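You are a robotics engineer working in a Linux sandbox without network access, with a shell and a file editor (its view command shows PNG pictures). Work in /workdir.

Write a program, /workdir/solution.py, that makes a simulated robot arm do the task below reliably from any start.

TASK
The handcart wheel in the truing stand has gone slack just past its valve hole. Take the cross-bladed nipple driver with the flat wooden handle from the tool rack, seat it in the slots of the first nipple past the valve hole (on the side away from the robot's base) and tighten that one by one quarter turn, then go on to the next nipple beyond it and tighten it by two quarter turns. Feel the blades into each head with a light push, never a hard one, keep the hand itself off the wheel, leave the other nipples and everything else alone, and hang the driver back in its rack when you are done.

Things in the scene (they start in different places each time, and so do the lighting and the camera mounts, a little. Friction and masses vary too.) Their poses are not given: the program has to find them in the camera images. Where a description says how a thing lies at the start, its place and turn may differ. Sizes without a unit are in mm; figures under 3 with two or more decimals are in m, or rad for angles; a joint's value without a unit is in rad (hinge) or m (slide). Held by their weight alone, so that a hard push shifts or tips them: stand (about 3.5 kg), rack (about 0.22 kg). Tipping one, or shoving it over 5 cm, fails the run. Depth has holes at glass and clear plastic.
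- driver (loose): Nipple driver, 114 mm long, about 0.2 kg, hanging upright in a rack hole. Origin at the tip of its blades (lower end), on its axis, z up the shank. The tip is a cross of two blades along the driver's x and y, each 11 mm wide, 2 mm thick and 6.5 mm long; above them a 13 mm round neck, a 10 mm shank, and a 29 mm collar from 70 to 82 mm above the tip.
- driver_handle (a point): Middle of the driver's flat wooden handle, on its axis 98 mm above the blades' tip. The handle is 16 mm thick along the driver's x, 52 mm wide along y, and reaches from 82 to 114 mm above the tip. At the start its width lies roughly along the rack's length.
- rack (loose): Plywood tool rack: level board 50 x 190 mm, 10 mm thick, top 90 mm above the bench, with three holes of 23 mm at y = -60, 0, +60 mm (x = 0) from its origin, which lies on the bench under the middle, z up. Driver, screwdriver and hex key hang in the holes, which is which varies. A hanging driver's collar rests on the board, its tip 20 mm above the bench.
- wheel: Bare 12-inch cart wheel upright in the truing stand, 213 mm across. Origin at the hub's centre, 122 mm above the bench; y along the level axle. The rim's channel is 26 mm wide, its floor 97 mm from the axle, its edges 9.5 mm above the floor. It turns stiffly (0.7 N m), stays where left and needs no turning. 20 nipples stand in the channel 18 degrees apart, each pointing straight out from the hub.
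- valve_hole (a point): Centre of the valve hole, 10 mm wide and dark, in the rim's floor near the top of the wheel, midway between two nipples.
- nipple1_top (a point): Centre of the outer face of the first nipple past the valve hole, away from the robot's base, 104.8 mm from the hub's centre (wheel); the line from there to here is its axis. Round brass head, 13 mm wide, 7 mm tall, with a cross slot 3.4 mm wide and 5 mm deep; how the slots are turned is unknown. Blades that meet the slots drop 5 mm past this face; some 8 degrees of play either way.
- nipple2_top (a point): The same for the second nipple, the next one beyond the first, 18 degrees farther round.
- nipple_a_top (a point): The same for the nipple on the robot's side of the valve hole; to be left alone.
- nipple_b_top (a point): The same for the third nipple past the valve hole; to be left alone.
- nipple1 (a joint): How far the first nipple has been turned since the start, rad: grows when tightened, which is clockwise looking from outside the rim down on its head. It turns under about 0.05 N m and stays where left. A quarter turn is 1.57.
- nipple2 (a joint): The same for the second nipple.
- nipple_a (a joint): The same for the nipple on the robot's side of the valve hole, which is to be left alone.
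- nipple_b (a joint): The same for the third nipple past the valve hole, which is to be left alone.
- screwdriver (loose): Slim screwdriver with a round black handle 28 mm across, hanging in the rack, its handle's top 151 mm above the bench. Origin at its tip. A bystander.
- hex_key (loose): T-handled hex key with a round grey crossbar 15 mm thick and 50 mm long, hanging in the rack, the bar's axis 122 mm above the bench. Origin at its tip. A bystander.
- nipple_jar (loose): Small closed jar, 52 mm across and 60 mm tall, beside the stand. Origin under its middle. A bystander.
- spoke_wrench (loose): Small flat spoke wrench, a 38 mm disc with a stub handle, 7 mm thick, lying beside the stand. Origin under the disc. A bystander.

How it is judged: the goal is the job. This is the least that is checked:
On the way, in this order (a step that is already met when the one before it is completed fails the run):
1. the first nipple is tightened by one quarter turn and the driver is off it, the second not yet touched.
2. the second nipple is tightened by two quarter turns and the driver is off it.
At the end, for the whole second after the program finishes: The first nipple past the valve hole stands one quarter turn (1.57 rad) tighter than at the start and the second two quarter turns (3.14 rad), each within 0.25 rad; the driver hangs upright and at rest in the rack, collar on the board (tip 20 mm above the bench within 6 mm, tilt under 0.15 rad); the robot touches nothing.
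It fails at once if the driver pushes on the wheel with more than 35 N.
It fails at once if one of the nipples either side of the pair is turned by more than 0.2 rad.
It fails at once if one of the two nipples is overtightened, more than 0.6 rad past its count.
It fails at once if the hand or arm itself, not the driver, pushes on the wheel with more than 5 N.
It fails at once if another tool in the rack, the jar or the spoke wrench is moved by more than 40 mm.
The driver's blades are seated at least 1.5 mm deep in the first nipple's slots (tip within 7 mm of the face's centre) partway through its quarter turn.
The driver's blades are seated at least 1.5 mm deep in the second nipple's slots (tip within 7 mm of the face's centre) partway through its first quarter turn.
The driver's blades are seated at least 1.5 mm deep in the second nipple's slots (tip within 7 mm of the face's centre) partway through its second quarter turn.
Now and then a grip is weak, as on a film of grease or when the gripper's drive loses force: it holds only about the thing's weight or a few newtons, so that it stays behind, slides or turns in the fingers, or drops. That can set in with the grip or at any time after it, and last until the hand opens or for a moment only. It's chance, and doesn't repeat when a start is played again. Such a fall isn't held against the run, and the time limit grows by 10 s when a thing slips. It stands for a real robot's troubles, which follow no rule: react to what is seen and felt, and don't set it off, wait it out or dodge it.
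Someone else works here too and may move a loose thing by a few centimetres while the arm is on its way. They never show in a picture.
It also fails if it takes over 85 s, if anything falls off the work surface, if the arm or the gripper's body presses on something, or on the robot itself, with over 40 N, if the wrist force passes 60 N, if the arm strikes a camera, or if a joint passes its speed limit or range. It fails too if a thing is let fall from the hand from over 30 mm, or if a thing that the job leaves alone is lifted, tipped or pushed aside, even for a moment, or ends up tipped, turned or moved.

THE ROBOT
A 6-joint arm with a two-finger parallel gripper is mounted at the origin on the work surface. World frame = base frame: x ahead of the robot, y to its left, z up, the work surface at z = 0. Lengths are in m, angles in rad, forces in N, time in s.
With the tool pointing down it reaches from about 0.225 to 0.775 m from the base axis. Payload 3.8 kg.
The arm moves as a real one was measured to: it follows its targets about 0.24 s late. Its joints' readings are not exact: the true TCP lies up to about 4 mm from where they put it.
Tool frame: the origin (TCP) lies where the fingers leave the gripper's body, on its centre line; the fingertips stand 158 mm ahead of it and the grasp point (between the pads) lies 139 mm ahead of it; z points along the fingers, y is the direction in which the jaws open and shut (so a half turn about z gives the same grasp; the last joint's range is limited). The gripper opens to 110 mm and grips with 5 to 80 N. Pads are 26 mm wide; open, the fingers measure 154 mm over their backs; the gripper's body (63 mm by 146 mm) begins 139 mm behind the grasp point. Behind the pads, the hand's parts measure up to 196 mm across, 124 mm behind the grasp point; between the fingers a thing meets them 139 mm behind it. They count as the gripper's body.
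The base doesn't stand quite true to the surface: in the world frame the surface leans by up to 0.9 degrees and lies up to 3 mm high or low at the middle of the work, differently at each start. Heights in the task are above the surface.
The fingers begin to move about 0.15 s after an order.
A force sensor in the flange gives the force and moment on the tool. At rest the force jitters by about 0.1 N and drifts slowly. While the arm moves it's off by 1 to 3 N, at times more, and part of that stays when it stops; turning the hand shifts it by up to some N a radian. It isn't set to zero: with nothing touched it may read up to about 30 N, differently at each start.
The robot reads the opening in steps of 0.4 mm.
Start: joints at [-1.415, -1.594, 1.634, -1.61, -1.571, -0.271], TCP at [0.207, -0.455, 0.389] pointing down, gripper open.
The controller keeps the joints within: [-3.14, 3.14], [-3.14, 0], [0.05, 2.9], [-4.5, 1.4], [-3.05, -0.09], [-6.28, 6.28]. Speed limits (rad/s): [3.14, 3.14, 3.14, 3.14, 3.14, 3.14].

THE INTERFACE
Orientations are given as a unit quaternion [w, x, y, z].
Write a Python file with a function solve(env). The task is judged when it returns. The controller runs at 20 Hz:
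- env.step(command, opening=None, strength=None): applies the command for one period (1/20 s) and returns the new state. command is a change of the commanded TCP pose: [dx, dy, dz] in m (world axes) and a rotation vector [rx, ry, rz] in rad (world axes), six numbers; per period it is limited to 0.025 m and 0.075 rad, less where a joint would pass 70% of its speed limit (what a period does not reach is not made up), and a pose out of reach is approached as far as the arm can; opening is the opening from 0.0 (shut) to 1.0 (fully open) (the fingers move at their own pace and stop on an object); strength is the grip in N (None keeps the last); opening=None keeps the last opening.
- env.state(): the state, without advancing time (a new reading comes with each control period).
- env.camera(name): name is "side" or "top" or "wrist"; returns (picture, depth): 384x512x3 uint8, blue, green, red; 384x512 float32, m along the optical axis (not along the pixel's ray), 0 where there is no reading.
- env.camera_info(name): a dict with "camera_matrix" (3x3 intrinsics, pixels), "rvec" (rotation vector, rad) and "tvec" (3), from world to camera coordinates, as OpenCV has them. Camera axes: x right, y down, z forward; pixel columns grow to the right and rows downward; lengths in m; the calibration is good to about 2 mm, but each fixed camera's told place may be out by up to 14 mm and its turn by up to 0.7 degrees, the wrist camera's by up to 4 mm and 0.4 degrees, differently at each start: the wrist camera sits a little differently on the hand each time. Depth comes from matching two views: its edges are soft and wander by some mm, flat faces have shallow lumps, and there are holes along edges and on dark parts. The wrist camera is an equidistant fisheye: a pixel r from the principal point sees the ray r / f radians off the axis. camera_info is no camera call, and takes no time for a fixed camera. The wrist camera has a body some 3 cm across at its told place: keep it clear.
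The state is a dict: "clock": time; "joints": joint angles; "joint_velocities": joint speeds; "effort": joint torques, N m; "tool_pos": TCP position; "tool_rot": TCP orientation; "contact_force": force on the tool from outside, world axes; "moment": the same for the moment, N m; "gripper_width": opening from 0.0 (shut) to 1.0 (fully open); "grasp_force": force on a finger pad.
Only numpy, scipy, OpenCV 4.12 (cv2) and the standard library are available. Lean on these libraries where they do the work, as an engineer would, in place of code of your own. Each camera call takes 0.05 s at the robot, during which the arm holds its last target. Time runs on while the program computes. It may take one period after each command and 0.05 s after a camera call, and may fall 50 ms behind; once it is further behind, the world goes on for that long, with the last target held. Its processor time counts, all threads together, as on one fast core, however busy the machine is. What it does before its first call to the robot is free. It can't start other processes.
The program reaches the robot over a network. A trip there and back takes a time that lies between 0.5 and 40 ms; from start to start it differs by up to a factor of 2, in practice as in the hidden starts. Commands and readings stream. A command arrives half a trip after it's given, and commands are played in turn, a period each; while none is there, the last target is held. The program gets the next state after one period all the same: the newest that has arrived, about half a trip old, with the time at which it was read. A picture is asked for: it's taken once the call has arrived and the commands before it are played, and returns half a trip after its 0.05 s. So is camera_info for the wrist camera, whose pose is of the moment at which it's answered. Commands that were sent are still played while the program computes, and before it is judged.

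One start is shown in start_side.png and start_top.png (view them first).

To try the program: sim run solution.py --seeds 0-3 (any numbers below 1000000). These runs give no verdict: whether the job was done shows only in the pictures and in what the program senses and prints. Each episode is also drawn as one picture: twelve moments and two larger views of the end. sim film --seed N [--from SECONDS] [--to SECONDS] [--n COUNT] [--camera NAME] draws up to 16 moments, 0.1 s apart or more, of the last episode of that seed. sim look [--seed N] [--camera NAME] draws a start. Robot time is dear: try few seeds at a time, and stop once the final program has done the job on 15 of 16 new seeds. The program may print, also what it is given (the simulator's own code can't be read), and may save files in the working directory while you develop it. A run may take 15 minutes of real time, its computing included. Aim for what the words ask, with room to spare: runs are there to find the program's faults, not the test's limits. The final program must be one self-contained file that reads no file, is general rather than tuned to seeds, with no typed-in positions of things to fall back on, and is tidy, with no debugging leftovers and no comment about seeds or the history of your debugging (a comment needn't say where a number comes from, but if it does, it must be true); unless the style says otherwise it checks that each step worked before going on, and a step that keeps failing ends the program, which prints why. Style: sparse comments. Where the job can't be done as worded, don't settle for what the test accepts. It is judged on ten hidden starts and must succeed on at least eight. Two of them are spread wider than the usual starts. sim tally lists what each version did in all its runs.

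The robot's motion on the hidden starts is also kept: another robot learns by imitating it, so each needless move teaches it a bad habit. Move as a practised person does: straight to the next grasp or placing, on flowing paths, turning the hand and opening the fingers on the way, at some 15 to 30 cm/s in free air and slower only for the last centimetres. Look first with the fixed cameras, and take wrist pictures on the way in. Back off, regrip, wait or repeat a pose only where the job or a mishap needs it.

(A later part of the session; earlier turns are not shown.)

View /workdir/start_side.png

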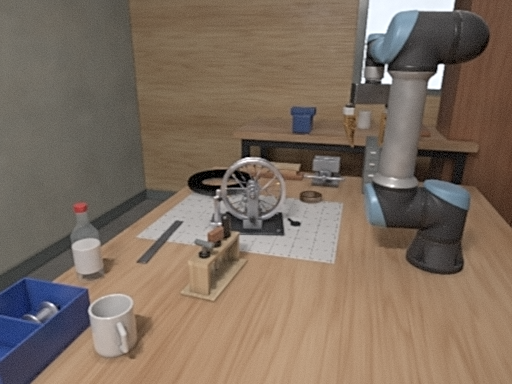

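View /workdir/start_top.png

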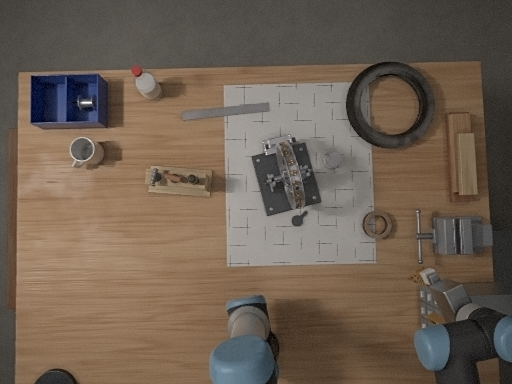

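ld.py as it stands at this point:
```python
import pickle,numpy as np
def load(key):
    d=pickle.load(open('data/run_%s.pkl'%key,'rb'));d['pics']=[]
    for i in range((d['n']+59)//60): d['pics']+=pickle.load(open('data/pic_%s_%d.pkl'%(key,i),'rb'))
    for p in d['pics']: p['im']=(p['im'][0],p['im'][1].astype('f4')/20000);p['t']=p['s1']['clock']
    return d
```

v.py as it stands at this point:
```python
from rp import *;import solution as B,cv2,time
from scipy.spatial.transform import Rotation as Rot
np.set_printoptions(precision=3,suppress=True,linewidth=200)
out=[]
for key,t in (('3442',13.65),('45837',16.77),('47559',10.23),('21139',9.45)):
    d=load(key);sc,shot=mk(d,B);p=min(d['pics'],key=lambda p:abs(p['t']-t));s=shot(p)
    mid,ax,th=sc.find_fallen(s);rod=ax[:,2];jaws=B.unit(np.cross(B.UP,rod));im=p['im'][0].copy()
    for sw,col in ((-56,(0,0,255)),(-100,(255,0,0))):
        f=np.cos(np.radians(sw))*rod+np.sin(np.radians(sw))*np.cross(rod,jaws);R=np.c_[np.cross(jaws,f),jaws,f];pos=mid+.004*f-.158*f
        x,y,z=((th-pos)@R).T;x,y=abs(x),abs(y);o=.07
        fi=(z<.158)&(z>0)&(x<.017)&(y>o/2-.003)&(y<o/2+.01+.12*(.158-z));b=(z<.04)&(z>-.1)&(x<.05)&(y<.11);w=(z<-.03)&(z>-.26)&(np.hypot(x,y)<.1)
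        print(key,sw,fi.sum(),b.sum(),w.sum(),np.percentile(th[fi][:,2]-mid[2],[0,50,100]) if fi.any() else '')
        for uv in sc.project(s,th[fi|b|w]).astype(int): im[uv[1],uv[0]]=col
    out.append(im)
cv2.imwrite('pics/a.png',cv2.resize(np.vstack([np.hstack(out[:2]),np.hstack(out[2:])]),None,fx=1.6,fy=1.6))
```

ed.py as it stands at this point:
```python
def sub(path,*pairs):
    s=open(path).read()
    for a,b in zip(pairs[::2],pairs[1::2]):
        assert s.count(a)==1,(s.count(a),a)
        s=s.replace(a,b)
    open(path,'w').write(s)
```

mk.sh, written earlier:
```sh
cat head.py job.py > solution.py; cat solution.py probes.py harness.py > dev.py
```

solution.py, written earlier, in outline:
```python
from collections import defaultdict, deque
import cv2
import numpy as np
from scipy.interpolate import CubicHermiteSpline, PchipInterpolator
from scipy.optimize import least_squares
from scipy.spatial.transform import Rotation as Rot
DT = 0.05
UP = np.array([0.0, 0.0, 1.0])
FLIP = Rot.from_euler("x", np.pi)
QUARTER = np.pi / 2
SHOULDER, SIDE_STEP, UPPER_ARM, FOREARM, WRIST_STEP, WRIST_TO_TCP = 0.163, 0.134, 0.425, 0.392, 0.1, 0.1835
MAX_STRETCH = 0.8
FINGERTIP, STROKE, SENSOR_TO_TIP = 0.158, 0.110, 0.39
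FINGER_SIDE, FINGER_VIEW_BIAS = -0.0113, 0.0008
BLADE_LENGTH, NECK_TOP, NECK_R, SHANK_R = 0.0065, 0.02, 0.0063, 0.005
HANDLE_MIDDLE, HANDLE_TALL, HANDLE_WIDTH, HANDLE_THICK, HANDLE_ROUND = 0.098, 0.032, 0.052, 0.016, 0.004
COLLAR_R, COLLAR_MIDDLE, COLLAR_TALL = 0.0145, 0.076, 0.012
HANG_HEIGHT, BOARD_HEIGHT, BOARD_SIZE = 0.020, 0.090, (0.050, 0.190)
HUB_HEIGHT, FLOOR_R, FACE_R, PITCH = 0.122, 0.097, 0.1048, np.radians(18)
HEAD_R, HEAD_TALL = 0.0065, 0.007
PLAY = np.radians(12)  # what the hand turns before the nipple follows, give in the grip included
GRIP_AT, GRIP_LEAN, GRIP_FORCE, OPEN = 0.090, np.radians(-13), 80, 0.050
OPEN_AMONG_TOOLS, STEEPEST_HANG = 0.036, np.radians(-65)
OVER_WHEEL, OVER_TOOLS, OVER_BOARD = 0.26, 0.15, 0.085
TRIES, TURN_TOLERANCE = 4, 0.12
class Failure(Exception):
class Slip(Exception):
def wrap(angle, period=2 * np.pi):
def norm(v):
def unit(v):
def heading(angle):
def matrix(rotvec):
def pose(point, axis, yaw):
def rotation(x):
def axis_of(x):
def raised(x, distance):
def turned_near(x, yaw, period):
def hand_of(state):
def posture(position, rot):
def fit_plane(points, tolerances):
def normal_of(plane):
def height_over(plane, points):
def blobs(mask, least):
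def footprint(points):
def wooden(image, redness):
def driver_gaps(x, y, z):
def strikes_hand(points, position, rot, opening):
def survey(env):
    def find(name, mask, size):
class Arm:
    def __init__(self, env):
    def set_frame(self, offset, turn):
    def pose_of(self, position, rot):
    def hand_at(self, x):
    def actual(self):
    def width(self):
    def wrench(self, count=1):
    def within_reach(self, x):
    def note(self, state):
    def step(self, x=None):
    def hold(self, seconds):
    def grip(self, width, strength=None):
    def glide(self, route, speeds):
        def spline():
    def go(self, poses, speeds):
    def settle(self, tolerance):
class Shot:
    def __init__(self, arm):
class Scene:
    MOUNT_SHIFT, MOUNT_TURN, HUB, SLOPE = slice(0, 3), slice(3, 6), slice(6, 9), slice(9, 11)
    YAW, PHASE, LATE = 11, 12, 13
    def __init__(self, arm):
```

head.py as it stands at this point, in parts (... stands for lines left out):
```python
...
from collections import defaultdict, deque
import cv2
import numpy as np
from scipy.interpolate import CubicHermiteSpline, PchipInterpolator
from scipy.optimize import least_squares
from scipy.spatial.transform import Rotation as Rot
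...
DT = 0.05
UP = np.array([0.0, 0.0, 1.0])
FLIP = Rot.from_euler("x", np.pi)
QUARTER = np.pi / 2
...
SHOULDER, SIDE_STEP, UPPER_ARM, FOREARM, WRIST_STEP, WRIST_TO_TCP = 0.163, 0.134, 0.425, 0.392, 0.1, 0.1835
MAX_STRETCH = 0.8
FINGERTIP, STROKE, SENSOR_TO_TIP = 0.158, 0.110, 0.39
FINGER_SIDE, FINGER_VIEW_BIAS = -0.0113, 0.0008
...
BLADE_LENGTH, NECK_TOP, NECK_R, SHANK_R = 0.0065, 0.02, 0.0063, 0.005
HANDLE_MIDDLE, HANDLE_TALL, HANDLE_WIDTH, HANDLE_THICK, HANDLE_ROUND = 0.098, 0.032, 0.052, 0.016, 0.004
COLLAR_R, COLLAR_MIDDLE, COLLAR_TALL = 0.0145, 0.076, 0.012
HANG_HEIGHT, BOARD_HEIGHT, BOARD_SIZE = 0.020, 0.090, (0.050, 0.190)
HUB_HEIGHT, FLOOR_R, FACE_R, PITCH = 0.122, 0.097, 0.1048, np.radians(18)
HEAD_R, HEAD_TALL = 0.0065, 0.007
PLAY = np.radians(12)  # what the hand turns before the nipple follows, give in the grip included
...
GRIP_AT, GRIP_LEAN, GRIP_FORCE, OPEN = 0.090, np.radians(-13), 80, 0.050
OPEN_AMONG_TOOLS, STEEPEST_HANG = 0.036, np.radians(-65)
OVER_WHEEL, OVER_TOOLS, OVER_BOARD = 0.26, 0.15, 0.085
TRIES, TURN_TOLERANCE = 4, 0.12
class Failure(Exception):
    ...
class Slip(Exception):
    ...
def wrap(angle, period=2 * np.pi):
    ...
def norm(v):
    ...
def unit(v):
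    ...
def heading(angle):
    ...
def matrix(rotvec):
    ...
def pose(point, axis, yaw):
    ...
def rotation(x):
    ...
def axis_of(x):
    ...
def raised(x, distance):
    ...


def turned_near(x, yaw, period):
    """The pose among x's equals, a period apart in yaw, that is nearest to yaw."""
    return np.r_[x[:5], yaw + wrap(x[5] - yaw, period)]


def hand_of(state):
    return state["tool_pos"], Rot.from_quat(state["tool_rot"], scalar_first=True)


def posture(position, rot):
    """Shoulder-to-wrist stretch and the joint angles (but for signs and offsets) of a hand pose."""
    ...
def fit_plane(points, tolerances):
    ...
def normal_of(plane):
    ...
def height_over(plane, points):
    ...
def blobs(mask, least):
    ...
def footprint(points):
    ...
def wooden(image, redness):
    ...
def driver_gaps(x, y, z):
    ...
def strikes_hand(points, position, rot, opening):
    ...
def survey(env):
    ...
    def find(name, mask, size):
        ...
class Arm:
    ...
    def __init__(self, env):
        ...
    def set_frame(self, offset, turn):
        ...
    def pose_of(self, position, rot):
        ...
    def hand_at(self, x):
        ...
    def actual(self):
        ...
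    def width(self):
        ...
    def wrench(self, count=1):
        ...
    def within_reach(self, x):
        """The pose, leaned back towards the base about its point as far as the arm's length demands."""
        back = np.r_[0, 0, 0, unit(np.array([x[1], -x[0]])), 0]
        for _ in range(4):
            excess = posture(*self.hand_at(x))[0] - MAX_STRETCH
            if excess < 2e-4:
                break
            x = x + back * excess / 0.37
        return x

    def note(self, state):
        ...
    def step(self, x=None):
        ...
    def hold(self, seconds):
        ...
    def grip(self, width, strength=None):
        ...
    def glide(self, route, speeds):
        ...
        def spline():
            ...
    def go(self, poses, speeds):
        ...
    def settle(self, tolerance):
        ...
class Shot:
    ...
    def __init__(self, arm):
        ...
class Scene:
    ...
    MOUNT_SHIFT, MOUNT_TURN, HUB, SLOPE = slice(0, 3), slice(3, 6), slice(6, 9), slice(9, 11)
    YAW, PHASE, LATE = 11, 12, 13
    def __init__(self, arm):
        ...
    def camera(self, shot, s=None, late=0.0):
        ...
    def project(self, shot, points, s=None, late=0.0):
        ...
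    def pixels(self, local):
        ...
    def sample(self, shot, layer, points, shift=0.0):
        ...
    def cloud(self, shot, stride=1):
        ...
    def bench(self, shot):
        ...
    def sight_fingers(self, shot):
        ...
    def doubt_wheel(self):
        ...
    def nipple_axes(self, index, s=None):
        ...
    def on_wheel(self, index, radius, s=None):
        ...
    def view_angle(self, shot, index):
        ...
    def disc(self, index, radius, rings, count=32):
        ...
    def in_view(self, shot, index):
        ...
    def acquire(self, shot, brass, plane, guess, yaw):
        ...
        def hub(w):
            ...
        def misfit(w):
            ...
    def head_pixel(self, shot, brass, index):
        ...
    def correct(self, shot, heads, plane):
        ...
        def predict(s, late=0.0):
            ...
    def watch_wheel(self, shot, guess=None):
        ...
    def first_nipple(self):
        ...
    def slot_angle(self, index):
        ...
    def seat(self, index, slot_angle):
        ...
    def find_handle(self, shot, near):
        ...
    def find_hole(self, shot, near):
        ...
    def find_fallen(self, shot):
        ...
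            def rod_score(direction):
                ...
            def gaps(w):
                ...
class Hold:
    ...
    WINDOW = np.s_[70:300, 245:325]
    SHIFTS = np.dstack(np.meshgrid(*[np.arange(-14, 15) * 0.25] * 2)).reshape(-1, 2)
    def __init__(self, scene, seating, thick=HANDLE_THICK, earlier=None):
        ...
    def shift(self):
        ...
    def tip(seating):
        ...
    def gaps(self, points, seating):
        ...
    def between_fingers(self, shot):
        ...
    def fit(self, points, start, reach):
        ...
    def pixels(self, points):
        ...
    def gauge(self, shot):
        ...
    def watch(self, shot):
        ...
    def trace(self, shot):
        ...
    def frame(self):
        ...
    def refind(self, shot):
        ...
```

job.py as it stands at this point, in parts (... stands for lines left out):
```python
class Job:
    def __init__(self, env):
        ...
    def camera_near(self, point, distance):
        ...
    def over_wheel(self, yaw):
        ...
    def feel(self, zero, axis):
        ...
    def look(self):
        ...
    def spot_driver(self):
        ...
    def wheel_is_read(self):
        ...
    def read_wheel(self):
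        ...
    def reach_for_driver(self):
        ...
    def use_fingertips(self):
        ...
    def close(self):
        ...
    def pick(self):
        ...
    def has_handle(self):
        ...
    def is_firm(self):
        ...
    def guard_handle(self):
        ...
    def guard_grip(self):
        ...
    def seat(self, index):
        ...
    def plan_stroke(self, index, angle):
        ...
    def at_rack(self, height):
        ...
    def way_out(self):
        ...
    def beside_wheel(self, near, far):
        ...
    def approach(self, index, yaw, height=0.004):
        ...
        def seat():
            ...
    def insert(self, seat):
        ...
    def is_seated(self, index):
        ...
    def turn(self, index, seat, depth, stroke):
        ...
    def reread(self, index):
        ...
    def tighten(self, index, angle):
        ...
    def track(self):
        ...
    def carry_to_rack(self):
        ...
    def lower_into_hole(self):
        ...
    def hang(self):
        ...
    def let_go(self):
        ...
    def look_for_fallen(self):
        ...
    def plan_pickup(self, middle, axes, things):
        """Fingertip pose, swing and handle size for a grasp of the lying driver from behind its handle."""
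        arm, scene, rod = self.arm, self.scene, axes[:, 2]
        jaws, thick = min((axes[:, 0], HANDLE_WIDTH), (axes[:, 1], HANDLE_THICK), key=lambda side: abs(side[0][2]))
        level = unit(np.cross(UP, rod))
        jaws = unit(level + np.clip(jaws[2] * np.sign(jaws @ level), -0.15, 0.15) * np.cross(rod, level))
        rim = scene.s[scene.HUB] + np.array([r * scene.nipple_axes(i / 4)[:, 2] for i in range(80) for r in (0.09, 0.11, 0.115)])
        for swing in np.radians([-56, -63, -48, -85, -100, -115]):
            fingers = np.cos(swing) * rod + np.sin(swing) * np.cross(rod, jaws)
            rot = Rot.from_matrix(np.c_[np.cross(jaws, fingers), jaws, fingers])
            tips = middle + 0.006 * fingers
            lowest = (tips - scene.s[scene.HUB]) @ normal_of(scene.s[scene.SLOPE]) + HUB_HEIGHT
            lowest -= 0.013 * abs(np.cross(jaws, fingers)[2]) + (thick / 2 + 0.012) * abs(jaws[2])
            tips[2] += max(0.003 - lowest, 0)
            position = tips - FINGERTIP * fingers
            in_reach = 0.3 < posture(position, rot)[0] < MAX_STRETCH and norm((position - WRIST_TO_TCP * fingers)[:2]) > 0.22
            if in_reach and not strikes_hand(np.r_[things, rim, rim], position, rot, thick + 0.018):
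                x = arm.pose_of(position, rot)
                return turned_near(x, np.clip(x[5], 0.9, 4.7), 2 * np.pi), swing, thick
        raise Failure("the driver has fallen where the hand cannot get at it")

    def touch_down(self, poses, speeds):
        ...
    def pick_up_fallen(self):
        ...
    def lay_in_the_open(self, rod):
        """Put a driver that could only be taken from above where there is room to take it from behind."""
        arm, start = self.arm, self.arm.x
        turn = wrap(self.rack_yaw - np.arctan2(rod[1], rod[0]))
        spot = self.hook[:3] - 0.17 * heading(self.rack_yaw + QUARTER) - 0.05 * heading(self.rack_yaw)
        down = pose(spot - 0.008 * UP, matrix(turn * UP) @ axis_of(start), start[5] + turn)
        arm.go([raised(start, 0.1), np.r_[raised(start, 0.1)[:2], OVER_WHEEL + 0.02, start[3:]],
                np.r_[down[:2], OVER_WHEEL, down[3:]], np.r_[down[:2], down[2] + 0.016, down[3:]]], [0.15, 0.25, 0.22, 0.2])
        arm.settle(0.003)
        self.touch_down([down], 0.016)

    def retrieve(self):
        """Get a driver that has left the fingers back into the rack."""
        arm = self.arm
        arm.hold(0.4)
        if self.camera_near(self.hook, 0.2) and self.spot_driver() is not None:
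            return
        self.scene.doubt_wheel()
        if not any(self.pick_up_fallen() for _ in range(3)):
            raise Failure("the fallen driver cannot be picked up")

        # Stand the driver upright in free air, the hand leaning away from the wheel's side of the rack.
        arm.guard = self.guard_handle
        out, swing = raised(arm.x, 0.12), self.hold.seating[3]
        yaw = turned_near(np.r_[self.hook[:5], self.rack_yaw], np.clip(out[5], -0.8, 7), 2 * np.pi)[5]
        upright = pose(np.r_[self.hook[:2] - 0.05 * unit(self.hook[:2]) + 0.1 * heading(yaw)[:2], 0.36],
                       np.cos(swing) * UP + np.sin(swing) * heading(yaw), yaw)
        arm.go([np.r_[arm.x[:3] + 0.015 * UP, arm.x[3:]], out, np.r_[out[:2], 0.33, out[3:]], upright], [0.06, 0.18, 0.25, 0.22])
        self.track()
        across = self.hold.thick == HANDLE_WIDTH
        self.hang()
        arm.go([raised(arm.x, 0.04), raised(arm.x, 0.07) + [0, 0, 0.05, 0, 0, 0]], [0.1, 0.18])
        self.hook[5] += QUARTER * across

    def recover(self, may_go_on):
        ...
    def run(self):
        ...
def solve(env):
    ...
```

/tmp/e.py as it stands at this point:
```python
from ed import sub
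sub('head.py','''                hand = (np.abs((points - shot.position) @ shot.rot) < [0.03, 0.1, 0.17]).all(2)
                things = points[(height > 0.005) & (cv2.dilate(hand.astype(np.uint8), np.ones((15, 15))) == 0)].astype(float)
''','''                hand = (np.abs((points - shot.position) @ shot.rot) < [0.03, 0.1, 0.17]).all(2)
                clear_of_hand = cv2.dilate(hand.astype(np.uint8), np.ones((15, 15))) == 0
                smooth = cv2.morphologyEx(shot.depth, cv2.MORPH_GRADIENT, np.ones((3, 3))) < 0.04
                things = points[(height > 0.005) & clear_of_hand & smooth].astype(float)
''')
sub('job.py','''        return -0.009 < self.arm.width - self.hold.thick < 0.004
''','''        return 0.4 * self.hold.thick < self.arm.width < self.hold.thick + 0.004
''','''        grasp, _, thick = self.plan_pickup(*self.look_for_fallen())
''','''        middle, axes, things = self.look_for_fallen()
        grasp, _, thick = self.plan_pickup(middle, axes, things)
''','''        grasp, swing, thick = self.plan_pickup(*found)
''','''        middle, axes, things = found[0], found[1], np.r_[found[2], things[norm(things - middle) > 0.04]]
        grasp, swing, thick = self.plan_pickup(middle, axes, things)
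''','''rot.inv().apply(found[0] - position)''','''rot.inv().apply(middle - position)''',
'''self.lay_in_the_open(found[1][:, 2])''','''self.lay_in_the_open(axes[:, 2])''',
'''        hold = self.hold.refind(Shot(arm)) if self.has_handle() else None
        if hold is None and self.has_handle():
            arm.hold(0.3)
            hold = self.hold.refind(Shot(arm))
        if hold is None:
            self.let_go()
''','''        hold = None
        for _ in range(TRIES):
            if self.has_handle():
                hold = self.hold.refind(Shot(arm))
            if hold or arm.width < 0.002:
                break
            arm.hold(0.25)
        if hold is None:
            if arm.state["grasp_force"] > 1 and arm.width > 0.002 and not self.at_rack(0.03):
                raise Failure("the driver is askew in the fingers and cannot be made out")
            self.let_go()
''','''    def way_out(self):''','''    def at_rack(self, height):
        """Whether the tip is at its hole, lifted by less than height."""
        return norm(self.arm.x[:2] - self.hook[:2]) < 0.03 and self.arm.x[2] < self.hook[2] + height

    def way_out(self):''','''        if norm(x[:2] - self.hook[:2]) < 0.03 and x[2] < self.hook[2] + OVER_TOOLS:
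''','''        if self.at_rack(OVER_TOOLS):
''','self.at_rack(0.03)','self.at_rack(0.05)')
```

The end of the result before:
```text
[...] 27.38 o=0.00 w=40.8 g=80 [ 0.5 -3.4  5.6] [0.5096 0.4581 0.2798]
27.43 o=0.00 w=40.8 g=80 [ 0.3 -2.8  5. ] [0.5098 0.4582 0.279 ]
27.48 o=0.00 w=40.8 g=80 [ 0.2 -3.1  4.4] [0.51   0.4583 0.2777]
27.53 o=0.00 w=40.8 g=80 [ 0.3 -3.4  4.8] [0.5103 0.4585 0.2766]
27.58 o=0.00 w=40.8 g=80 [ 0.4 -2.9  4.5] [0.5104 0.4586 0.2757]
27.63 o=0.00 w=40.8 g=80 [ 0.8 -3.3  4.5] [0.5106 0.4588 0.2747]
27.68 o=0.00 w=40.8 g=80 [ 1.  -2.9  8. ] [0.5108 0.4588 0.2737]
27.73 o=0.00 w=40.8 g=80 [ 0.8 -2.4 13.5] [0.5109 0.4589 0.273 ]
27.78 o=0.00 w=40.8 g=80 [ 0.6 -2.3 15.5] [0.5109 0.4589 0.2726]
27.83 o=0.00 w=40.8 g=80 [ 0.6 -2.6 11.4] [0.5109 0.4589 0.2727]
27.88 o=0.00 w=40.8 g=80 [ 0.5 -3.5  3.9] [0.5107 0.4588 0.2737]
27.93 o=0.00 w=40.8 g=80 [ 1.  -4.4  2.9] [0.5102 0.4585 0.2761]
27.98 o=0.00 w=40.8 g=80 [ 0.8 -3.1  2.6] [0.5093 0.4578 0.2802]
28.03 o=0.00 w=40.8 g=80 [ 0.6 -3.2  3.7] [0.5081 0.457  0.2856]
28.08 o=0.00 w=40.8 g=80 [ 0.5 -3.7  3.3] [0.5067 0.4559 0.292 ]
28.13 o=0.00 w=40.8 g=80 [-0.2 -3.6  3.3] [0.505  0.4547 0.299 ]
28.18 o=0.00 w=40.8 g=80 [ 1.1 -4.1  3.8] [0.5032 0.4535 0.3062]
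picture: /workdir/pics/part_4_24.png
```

```bash
cd /workdir && cat > /tmp/v.py <<'E'
from ld import *
import cv2
d=load('47559')
np.set_printoptions(precision=1,suppress=True)
for t,s,a,b in d['dbg']:
    if 15<t<27: print('%.2f'%t,s*1e3,a,b)
ps=[p for p in d['pics'] if 21.5<p['t']<23.1]
im=np.hstack([ps[0]['im'][0],ps[-1]['im'][0]]);cv2.imwrite('pics/a.png',cv2.resize(im,None,fx=1.6,fy=1.6))
E
PYTHONPATH=. python /tmp/v.py
```

View /workdir/pics/a.png

```text
Traceback (most recent call last):
  File "/tmp/v.py", line 2, in <module>
    import cv2
ModuleNotFoundError: No module named 'cv2'
```

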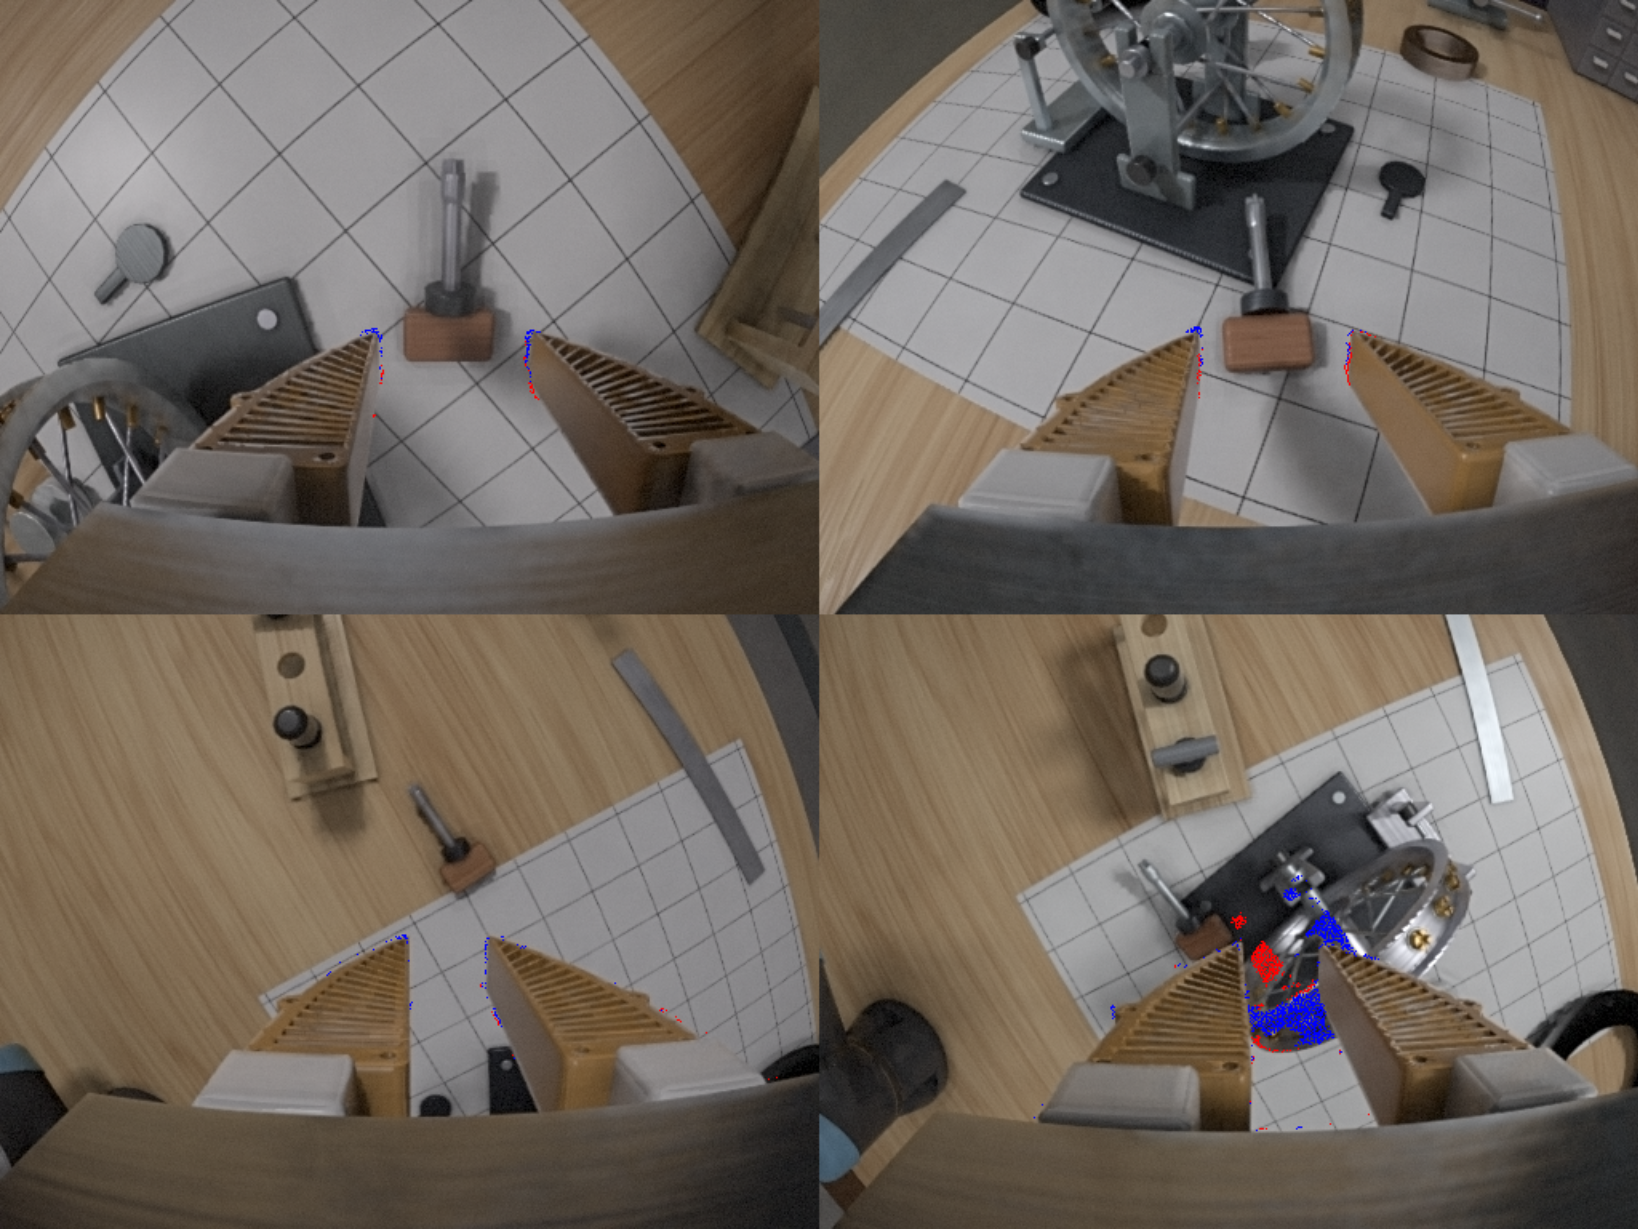

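```bash
cd /workdir && which -a python python3; python3 -c "import cv2;print(cv2.__version__)"; python -c "import cv2" ; echo $PYTHONPATH; head -5 sp.py
```

```text
/bin/python
/bin/python3
4.12.0
import sys,numpy as np
from ld import *;from plot import plot
from scipy.spatial.transform import Rotation as Rot
d=pickle.load(open('data/run_%s.pkl'%sys.argv[1],'rb'));L=d['log']
if len(sys.argv)>2: L=[s for s in L if float(sys.argv[2])<s['clock']<float(sys.argv[3])]
```

```bash
cd /workdir && PYTHONPATH=$PYTHONPATH:. python /tmp/v.py
```

View /workdir/pics/a.png

```text
19.48 [    1.3     4.8   157.7 -1128. ] 361 198
19.69 [    1.3     4.8   157.6 -1129.5] 405 220
19.90 [    1.3     4.8   157.7 -1128.4] 375 209
20.12 [    1.3     4.8   157.5 -1127.6] 367 201
20.33 [    1.1     4.8   157.7 -1124.7] 387 208
20.55 [    1.4     4.8   157.8 -1130.1] 353 217
20.76 [    1.3     4.8   157.7 -1122.7] 386 194
20.97 [    1.1     4.8   157.7 -1123.3] 399 235
24.18 [    1.      4.8   157.8 -1125. ] 363 203
24.39 [    1.      4.8   157.7 -1124.3] 364 224
24.61 [    1.3     4.8   157.5 -1125.4] 385 216
24.82 [    1.5     4.8   157.8 -1125.8] 377 198
25.02 [    1.3     4.8   157.6 -1126. ] 370 215
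25.23 [    1.2     4.8   157.6 -1125.2] 370 219
Traceback (most recent call last):
  File "/tmp/v.py", line 8, in <module>
    im=np.hstack([ps[0]['im'][0],ps[-1]['im'][0]]);cv2.imwrite('pics/a.png',cv2.resize(im,None,fx=1.6,fy=1.6))
                  ~~^^^
IndexError: list index out of range
```

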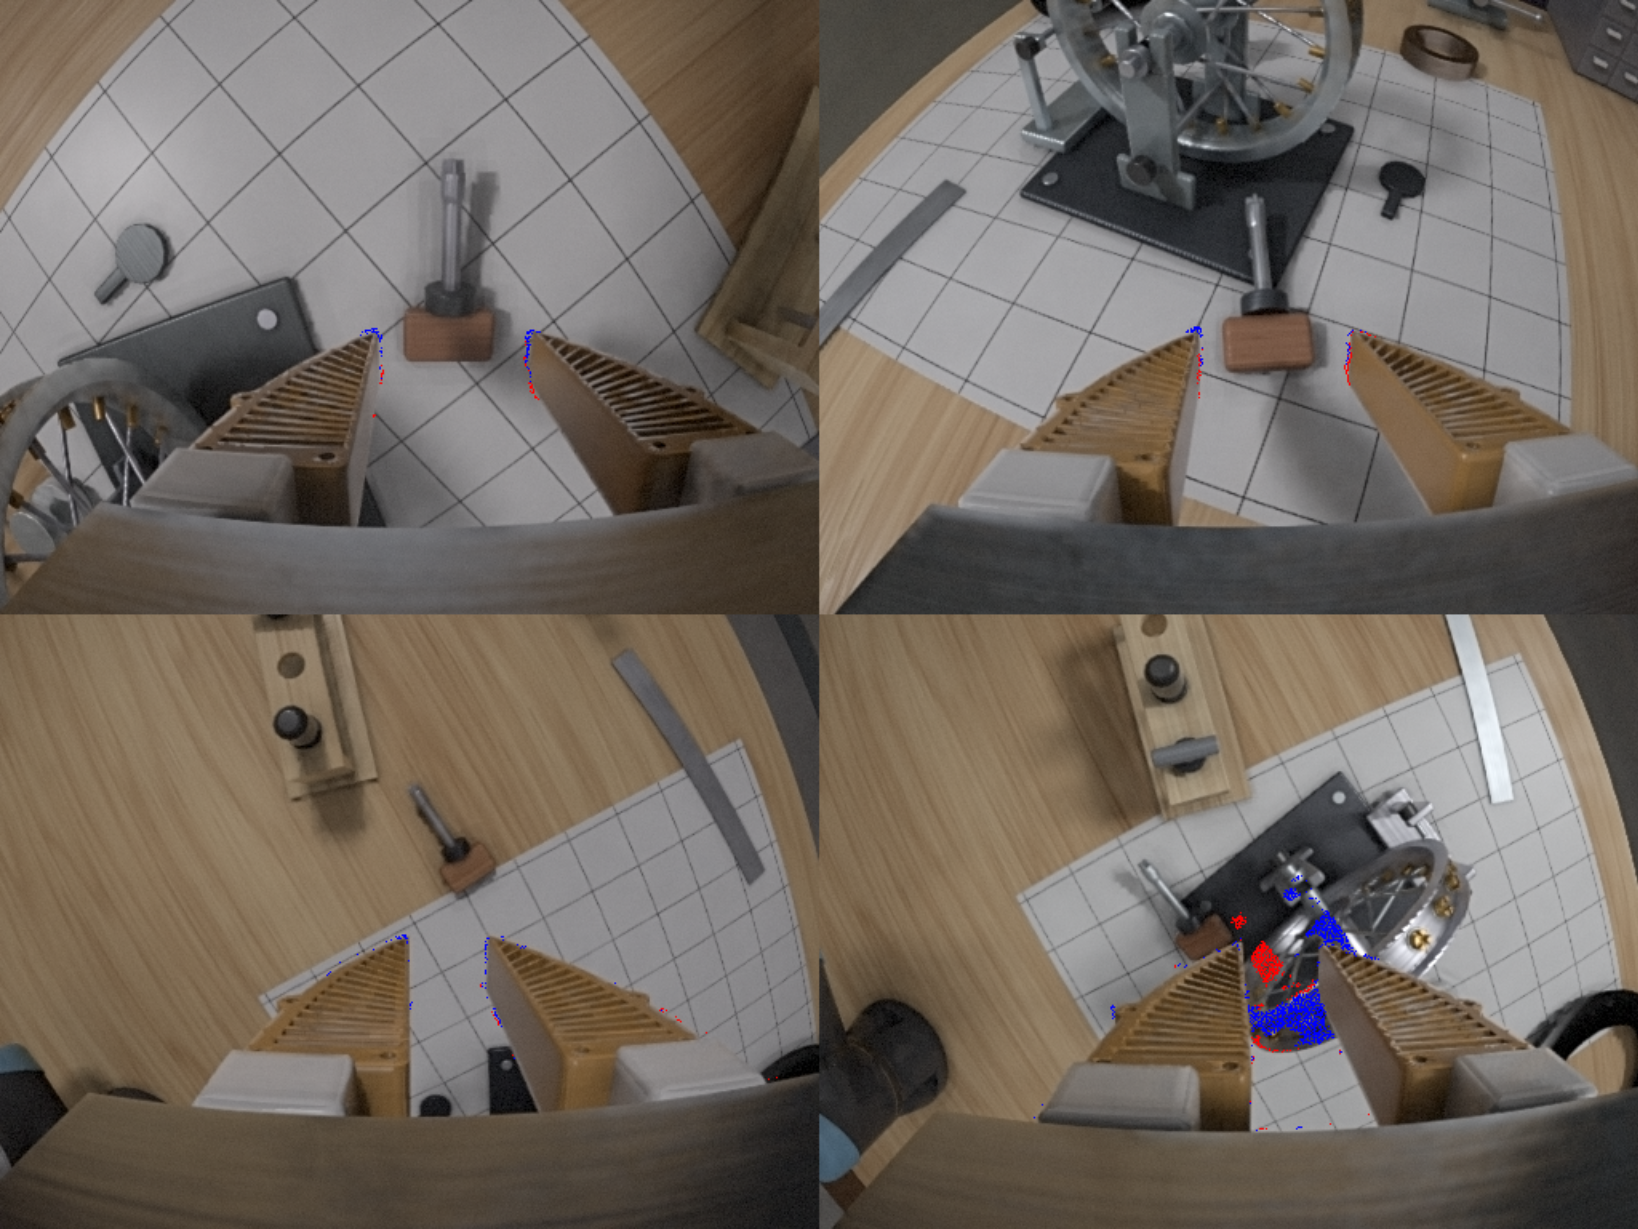

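```bash
cd /workdir && cat > /tmp/v.py <<'E'
from ld import *
import solution as B
d=load('47559')
np.set_printoptions(precision=2,suppress=True)
for s in d['log'][::3]:
    if 19<s['clock']<23.6:
        p,r=B.hand_of(s);print('%.2f'%s['clock'],p,s['joints'],'%.3f'%B.posture(p,r)[0],r.apply(B.matrix([0,-1.125,0])[:,2]))
E
PYTHONPATH=$PYTHONPATH:. python /tmp/v.py
```

View /workdir/pics/part_4_24.png

```text
19.07 [0.48 0.28 0.47] [ 0.43 -1.1   0.79 -0.64 -2.05 -0.75] 0.754 [-0.    0.38 -0.92]
19.23 [0.47 0.31 0.46] [ 0.5  -1.01  0.71 -0.51 -2.1  -0.58] 0.766 [-0.    0.24 -0.97]
19.38 [0.47 0.33 0.44] [ 0.55 -0.94  0.65 -0.4  -2.13 -0.46] 0.774 [ 0.    0.13 -0.99]
19.58 [0.46 0.34 0.43] [ 0.58 -0.89  0.61 -0.32 -2.15 -0.37] 0.780 [ 0.01  0.05 -1.  ]
19.79 [0.46 0.35 0.43] [ 0.59 -0.85  0.56 -0.28 -2.15 -0.34] 0.785 [ 0.01  0.03 -1.  ]
20.00 [0.47 0.37 0.42] [ 0.61 -0.78  0.45 -0.27 -2.14 -0.32] 0.796 [ 0.04  0.04 -1.  ]
20.22 [0.48 0.41 0.4 ] [ 0.64 -0.74  0.41 -0.36 -2.12 -0.29] 0.800 [ 0.13  0.1  -0.99]
20.43 [0.49 0.43 0.38] [ 0.66 -0.71  0.4  -0.45 -2.11 -0.27] 0.801 [ 0.2   0.14 -0.97]
20.65 [0.5  0.44 0.35] [ 0.67 -0.67  0.4  -0.49 -2.1  -0.27] 0.801 [ 0.2   0.14 -0.97]
20.86 [0.5  0.45 0.32] [ 0.67 -0.63  0.4  -0.5  -2.1  -0.27] 0.800 [ 0.17  0.12 -0.98]
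21.07 [0.51 0.46 0.29] [ 0.67 -0.59  0.41 -0.51 -2.09 -0.27] 0.800 [ 0.15  0.11 -0.98]
21.22 [0.51 0.46 0.28] [ 0.67 -0.58  0.41 -0.52 -2.09 -0.27] 0.800 [ 0.14  0.1  -0.99]
21.37 [0.51 0.46 0.28] [ 0.67 -0.57  0.41 -0.52 -2.09 -0.27] 0.800 [ 0.14  0.1  -0.99]
21.52 [0.51 0.46 0.28] [ 0.67 -0.57  0.41 -0.52 -2.09 -0.27] 0.800 [ 0.14  0.1  -0.99]
21.67 [0.51 0.46 0.28] [ 0.67 -0.57  0.41 -0.52 -2.09 -0.27] 0.800 [ 0.14  0.1  -0.99]
21.82 [0.51 0.46 0.28] [ 0.67 -0.57  0.41 -0.52 -2.09 -0.27] 0.800 [ 0.14  0.1  -0.99]
21.97 [0.51 0.46 0.28] [ 0.67 -0.57  0.41 -0.52 -2.09 -0.27] 0.800 [ 0.14  0.1  -0.99]
22.12 [0.51 0.46 0.28] [ 0.67 -0.57  0.41 -0.52 -2.09 -0.27] 0.800 [ 0.14  0.1  -0.99]
22.27 [0.51 0.46 0.28] [ 0.67 -0.57  0.41 -0.52 -2.09 -0.27] 0.800 [ 0.14  0.1  -0.99]
22.42 [0.51 0.46 0.28] [ 0.67 -0.57  0.41 -0.52 -2.09 -0.27] 0.800 [ 0.14  0.1  -0.99]
22.57 [0.51 0.46 0.28] [ 0.67 -0.57  0.41 -0.52 -2.09 -0.27] 0.800 [ 0.14  0.1  -0.99]
22.72 [0.51 0.46 0.28] [ 0.67 -0.57  0.41 -0.52 -2.09 -0.27] 0.800 [ 0.14  0.1  -0.99]
22.87 [0.51 0.46 0.28] [ 0.67 -0.57  0.41 -0.52 -2.09 -0.27] 0.800 [ 0.14  0.1  -0.99]
23.02 [0.51 0.46 0.28] [ 0.67 -0.57  0.41 -0.52 -2.09 -0.27] 0.800 [ 0.14  0.1  -0.99]
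23.17 [0.51 0.46 0.28] [ 0.67 -0.57  0.41 -0.52 -2.09 -0.27] 0.800 [ 0.13  0.1  -0.99]
23.32 [0.51 0.46 0.28] [ 0.67 -0.57  0.41 -0.52 -2.09 -0.27] 0.800 [ 0.13  0.1  -0.99]
23.47 [0.51 0.46 0.27] [ 0.67 -0.56  0.41 -0.52 -2.09 -0.27] 0.800 [ 0.13  0.09 -0.99]
```

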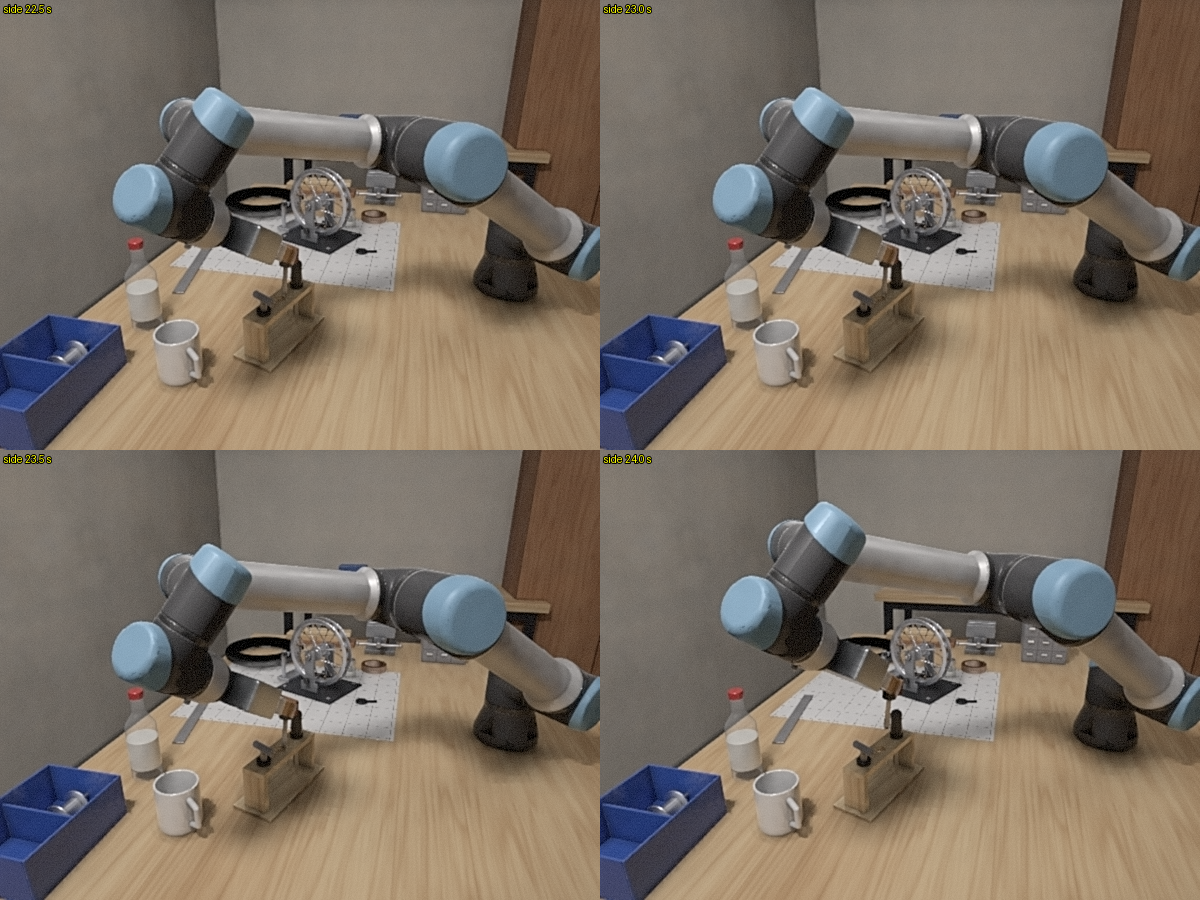

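```bash
cd /workdir && cat > /tmp/e.py <<'E'
from ed import sub
sub('head.py','''        for _ in range(4):
            excess =''','''        for _ in range(12):
            excess =''','''def hand_of(state):''','''def unwound(x):
    """The pose, or its equal a whole turn away if the last joint's range demands it."""
    middle = np.arctan2(x[1], x[0]) - 0.25 + np.pi
    return turned_near(x, np.clip(x[5], middle - 2.3, middle + 2.3), 2 * np.pi)


def hand_of(state):''')
sub('job.py','''                x = arm.pose_of(position, rot)
                return turned_near(x, np.clip(x[5], 0.9, 4.7), 2 * np.pi), swing, thick
''','''                return unwound(arm.pose_of(position, rot)), swing, thick
''','''        down = pose(spot - 0.008 * UP, matrix(turn * UP) @ axis_of(start), start[5] + turn)
''','''        down = unwound(pose(spot - 0.008 * UP, matrix(turn * UP) @ axis_of(start), start[5] + turn))
''','''        yaw = turned_near(np.r_[self.hook[:5], self.rack_yaw], np.clip(out[5], -0.8, 7), 2 * np.pi)[5]
''','''        yaw = unwound(turned_near(np.r_[self.hook[:5], self.rack_yaw], out[5], 2 * np.pi))[5]
''','''        for _ in range(TRIES):
            if norm(arm.x[:2] - self.hook[:2]) > 0.008 or arm.x[2] > self.hook[2] + 0.07:
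                self.carry_to_rack()
''','''        for aside in ((0, 0), (0, 0.005), (0, -0.005), (0.005, 0), (-0.005, 0)):
            if norm(arm.x[:2] - self.hook[:2]) > 0.008 or arm.x[2] > self.hook[2] + 0.07:
                self.carry_to_rack()
            arm.set_frame(arm.offset + arm.turn.apply([*aside, 0]), arm.turn)
''')
E
PYTHONPATH=. python /tmp/e.py; sh mk.sh; cat dev.py drop.py dropx.py > dev2.py; sim run dev2.py --seeds 24,21,28 | grep -v -E "printed|holes"
```

```text
seed 24: ran (58.72 s, 0.35 s of it while the program computed)
  peaks (forces smoothed over 0.04 s; joint_speed as a share of its limit): {'wrist_N': 7.11, 'joint_speed': 0.47}
    2.60 wheel [ 0.52 -0.21  0.12] first 0 lean2 14 gaps [(6, 0.08), (7, -0.78), (7, 0.16), (4, 0.07)] votes [7, 7]
    6.25 pick [0.49 0.34 4.37] seating [  -4.44    4.7   151.31 -226.89] [-0.24  0.   -1.45 33.21] 641 bias 0.26 w 13.35 80.0
    8.18 DROPPED
    8.23   ! approach Slip('the grip has gone weak')
    the grip has gone weak
    8.34   refind None
    10.17 fallen (array([0.52, 0.1 , 0.01]), array([-0.03,  0.98,  0.19]), array([0.  , 0.98, 0.19]))
    10.17 plan pickup (array([ 0.52,  0.1 ,  0.02,  0.67, -0.03,  4.72]), np.float64(-1.0995574287564276), 0.052)
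    13.06 fallen (array([0.53, 0.1 , 0.01]), array([ 0.02, -0.98,  0.2 ]), array([-0.04,  0.98,  0.2 ]))
    13.06 plan pickup (array([0.53, 0.1 , 0.01, 0.67, 0.01, 4.75]), np.float64(-1.0995574287564276), 0.052)
    15.35 picked up True 48.14 [    0.13     4.7    157.45 -1099.56]
    21.09 hole [-0.64  1.18  0.22]
    23.39 lowered True [-0.05 -0.05  0.72]
    24.64 recovered
    28.47 pick [0.49 0.34 5.96] seating [  -4.37    4.7   150.99 -226.89] [-0.64  0.   -0.91  2.6 ] 619 bias 0.25 w 13.35 80.0
    32.54 hover mount [ 3.91 -3.67  0.  ] tip [-23.37  -0.67 244.97] shift [1. 1.] yaw 5.39 mis 0.04
    34.34 insert 5.49 at [ 0.25 -0.02  5.85]
    36.57 turned err [ 0.33 -0.49  4.83] mount [ 3.86 -3.79  0.03]
    41.12 hover mount [ 3.99 -3.74  0.13] tip [-23.26  -0.69 245.1 ] shift [1. 1.] yaw 0.73 mis 0.01
    42.98 insert 5.28 at [0.1  0.05 5.64]
    46.74 turned err [ 0.51 -0.46  4.24] mount [ 3.96 -3.8   0.51]
    50.59 hole [2.11 0.78 0.17]
    52.99 lowered True [-0.01 -0.02 -0.33]
    53.96 DONE
    VERIFY slot change deg (a,1,2,b) [-0.4, 0.3, -1.1, None] counted {0: 1.57, 1: 3.14}
    KEY 47559
seed 21: ran (40.23 s, 0.34 s of it while the program computed)
  peaks (forces smoothed over 0.04 s; joint_speed as a share of its limit): {'wrist_N': 19.21, 'joint_speed': 0.57}
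    2.94 wheel [ 0.6  -0.18  0.13] first -1 lean2 6 gaps [(7, -0.69), (7, 0.04), (7, 0.03)] votes [7, 7]
    6.53 pick [0.56 0.41 4.54] seating [  -1.74    1.2   150.83 -226.89] [-0.14  0.   -2.03 41.13] 585 bias -0.37 w 13.35 80.0
    10.01 DROPPED
    10.06   ! approach Slip('the grip has gone weak')
    the grip has gone weak
    10.18   refind None
    11.93 fallen (array([ 0.28, -0.04,  0.02]), array([0.03, 0.98, 0.18]), array([-0.74,  0.65,  0.18]))
    11.93 plan pickup (array([ 0.28, -0.04,  0.02,  0.41,  0.5 ,  5.56]), np.float64(-1.0995574287564276), 0.052)
    15.62 fallen (array([ 0.28, -0.04,  0.02]), array([0.01, 0.98, 0.19]), array([-0.74,  0.65,  0.19]))
    15.62 plan pickup (array([ 0.28, -0.04,  0.02,  0.43,  0.5 ,  5.56]), np.float64(-1.0995574287564276), 0.052)
    17.87 picked up True 48.14 [    1.22     1.2    156.77 -1099.56]
    23.65 hole [0.17 2.21 0.19]
    25.20 lowered False [-2.01  1.62  7.16]
    27.82 hole [-14.17  -6.63   0.07]
    29.47 lowered True [-2.1   1.63  4.99]
    30.77 recovered
    35.42   ! reach_for_driver Failure('the arm does not reach its target')
    35.42   ! pick Failure('the arm does not reach its target')
    stopped: the arm does not reach its target
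    VERIFY slot change deg (a,1,2,b) [None, 0.5, 0.3, 1.1] counted {-1: 0.0, 0: 0.0}
    KEY 29863
seed 28: ran (43.6 s, 0.09 s of it while the program computed)
  peaks (forces smoothed over 0.04 s; joint_speed as a share of its limit): {'wrist_N': 6.77, 'joint_speed': 0.4}
    3.14 wheel [ 0.59 -0.08  0.13] first 0 lean2 10 gaps [(2, 0.05), (5, -0.74), (6, 0.13), (6, 0.11)] votes [6, 7]
    6.08 pick [0.56 0.28 5.14] seating [  -3.06    2.72  151.13 -226.89] [-0.19  0.   -1.27 11.97] 644 bias 0.03 w 13.35 80.0
    6.12   ! approach Slip('the grip has gone weak')
    the grip has gone weak
    6.23   refind [  -3.41    2.72  149.98 -235.89]
    7.08 lowered True [ 0.06  0.02 -4.54]
    7.33 recovered
    7.71 DROPPED
    8.44 pick [0.56 0.28 5.13] seating [  -2.78    2.72  149.33 -226.89] [-0.45  0.    0.56 15.03] 611 bias 0.22 w 12.3 80.0
    10.38   ! approach Slip('the grip has gone weak')
    the grip has gone weak
    10.48   refind [  -3.4     2.72  149.96 -226.84]
    12.37 hole [-1.06  1.15 -0.44]
    14.67 lowered True [0.08 0.06 0.5 ]
    14.92 recovered
    15.97 pick [0.56 0.28 4.87] seating [  -2.67    2.72  150.11 -226.89] [-0.26  0.   -0.36 18.72] 591 bias 0.11 w 12.3 80.0
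    16.02   ! approach Slip('the grip has gone weak')
    the grip has gone weak
    16.13   refind [  -3.09    2.72  149.85 -227.48]
    16.98 lowered True [ 0.03  0.04 -4.38]
    17.23 recovered
    18.33 pick [0.56 0.28 4.86] seating [  -2.64    2.72  149.32 -226.89] [-0.78  0.    0.54  8.82] 614 bias 0.17 w 12.3 80.0
    21.76 hover mount [ 2.16 -2.83  0.02] tip [-23.08  -0.42 245.32] shift [ 1.   -0.75] yaw 4.9 mis 0.08
    23.41 insert 4.97 at [-0.03  0.08  5.25]
    25.63 turned err [-0.23 -0.09  4.87] mount [ 1.99 -2.47 -0.41]
    27.65 hover mount [ 2.17 -2.59 -1.18] tip [-22.94  -0.19 244.1 ] shift [ 1.   -0.75] yaw 2.43 mis 2.06
    29.40 insert 4.7 at [-0.1   0.09  5.04]
    33.12 turned err [-0.01 -0.07  4.11] mount [ 2.1  -2.55 -1.13]
    36.12 hole [0.15 0.12 1.34]
    38.52 lowered True [ 0.13  0.02 -0.17]
    39.48 DONE
    VERIFY slot change deg (a,1,2,b) [-2.8, 0.1, -1.4, None] counted {0: 1.57, 1: 3.14}
    KEY 45519
    WEAK (6.12, 20) (12.82, 30) (16.98, 8) 114
seed 21 drawn, picture: /workdir/pics/film_63_21.png
seed 24 drawn, picture: /workdir/pics/film_63_24.png
seed 28 drawn, picture: /workdir/pics/film_63_28.png
3 run
```

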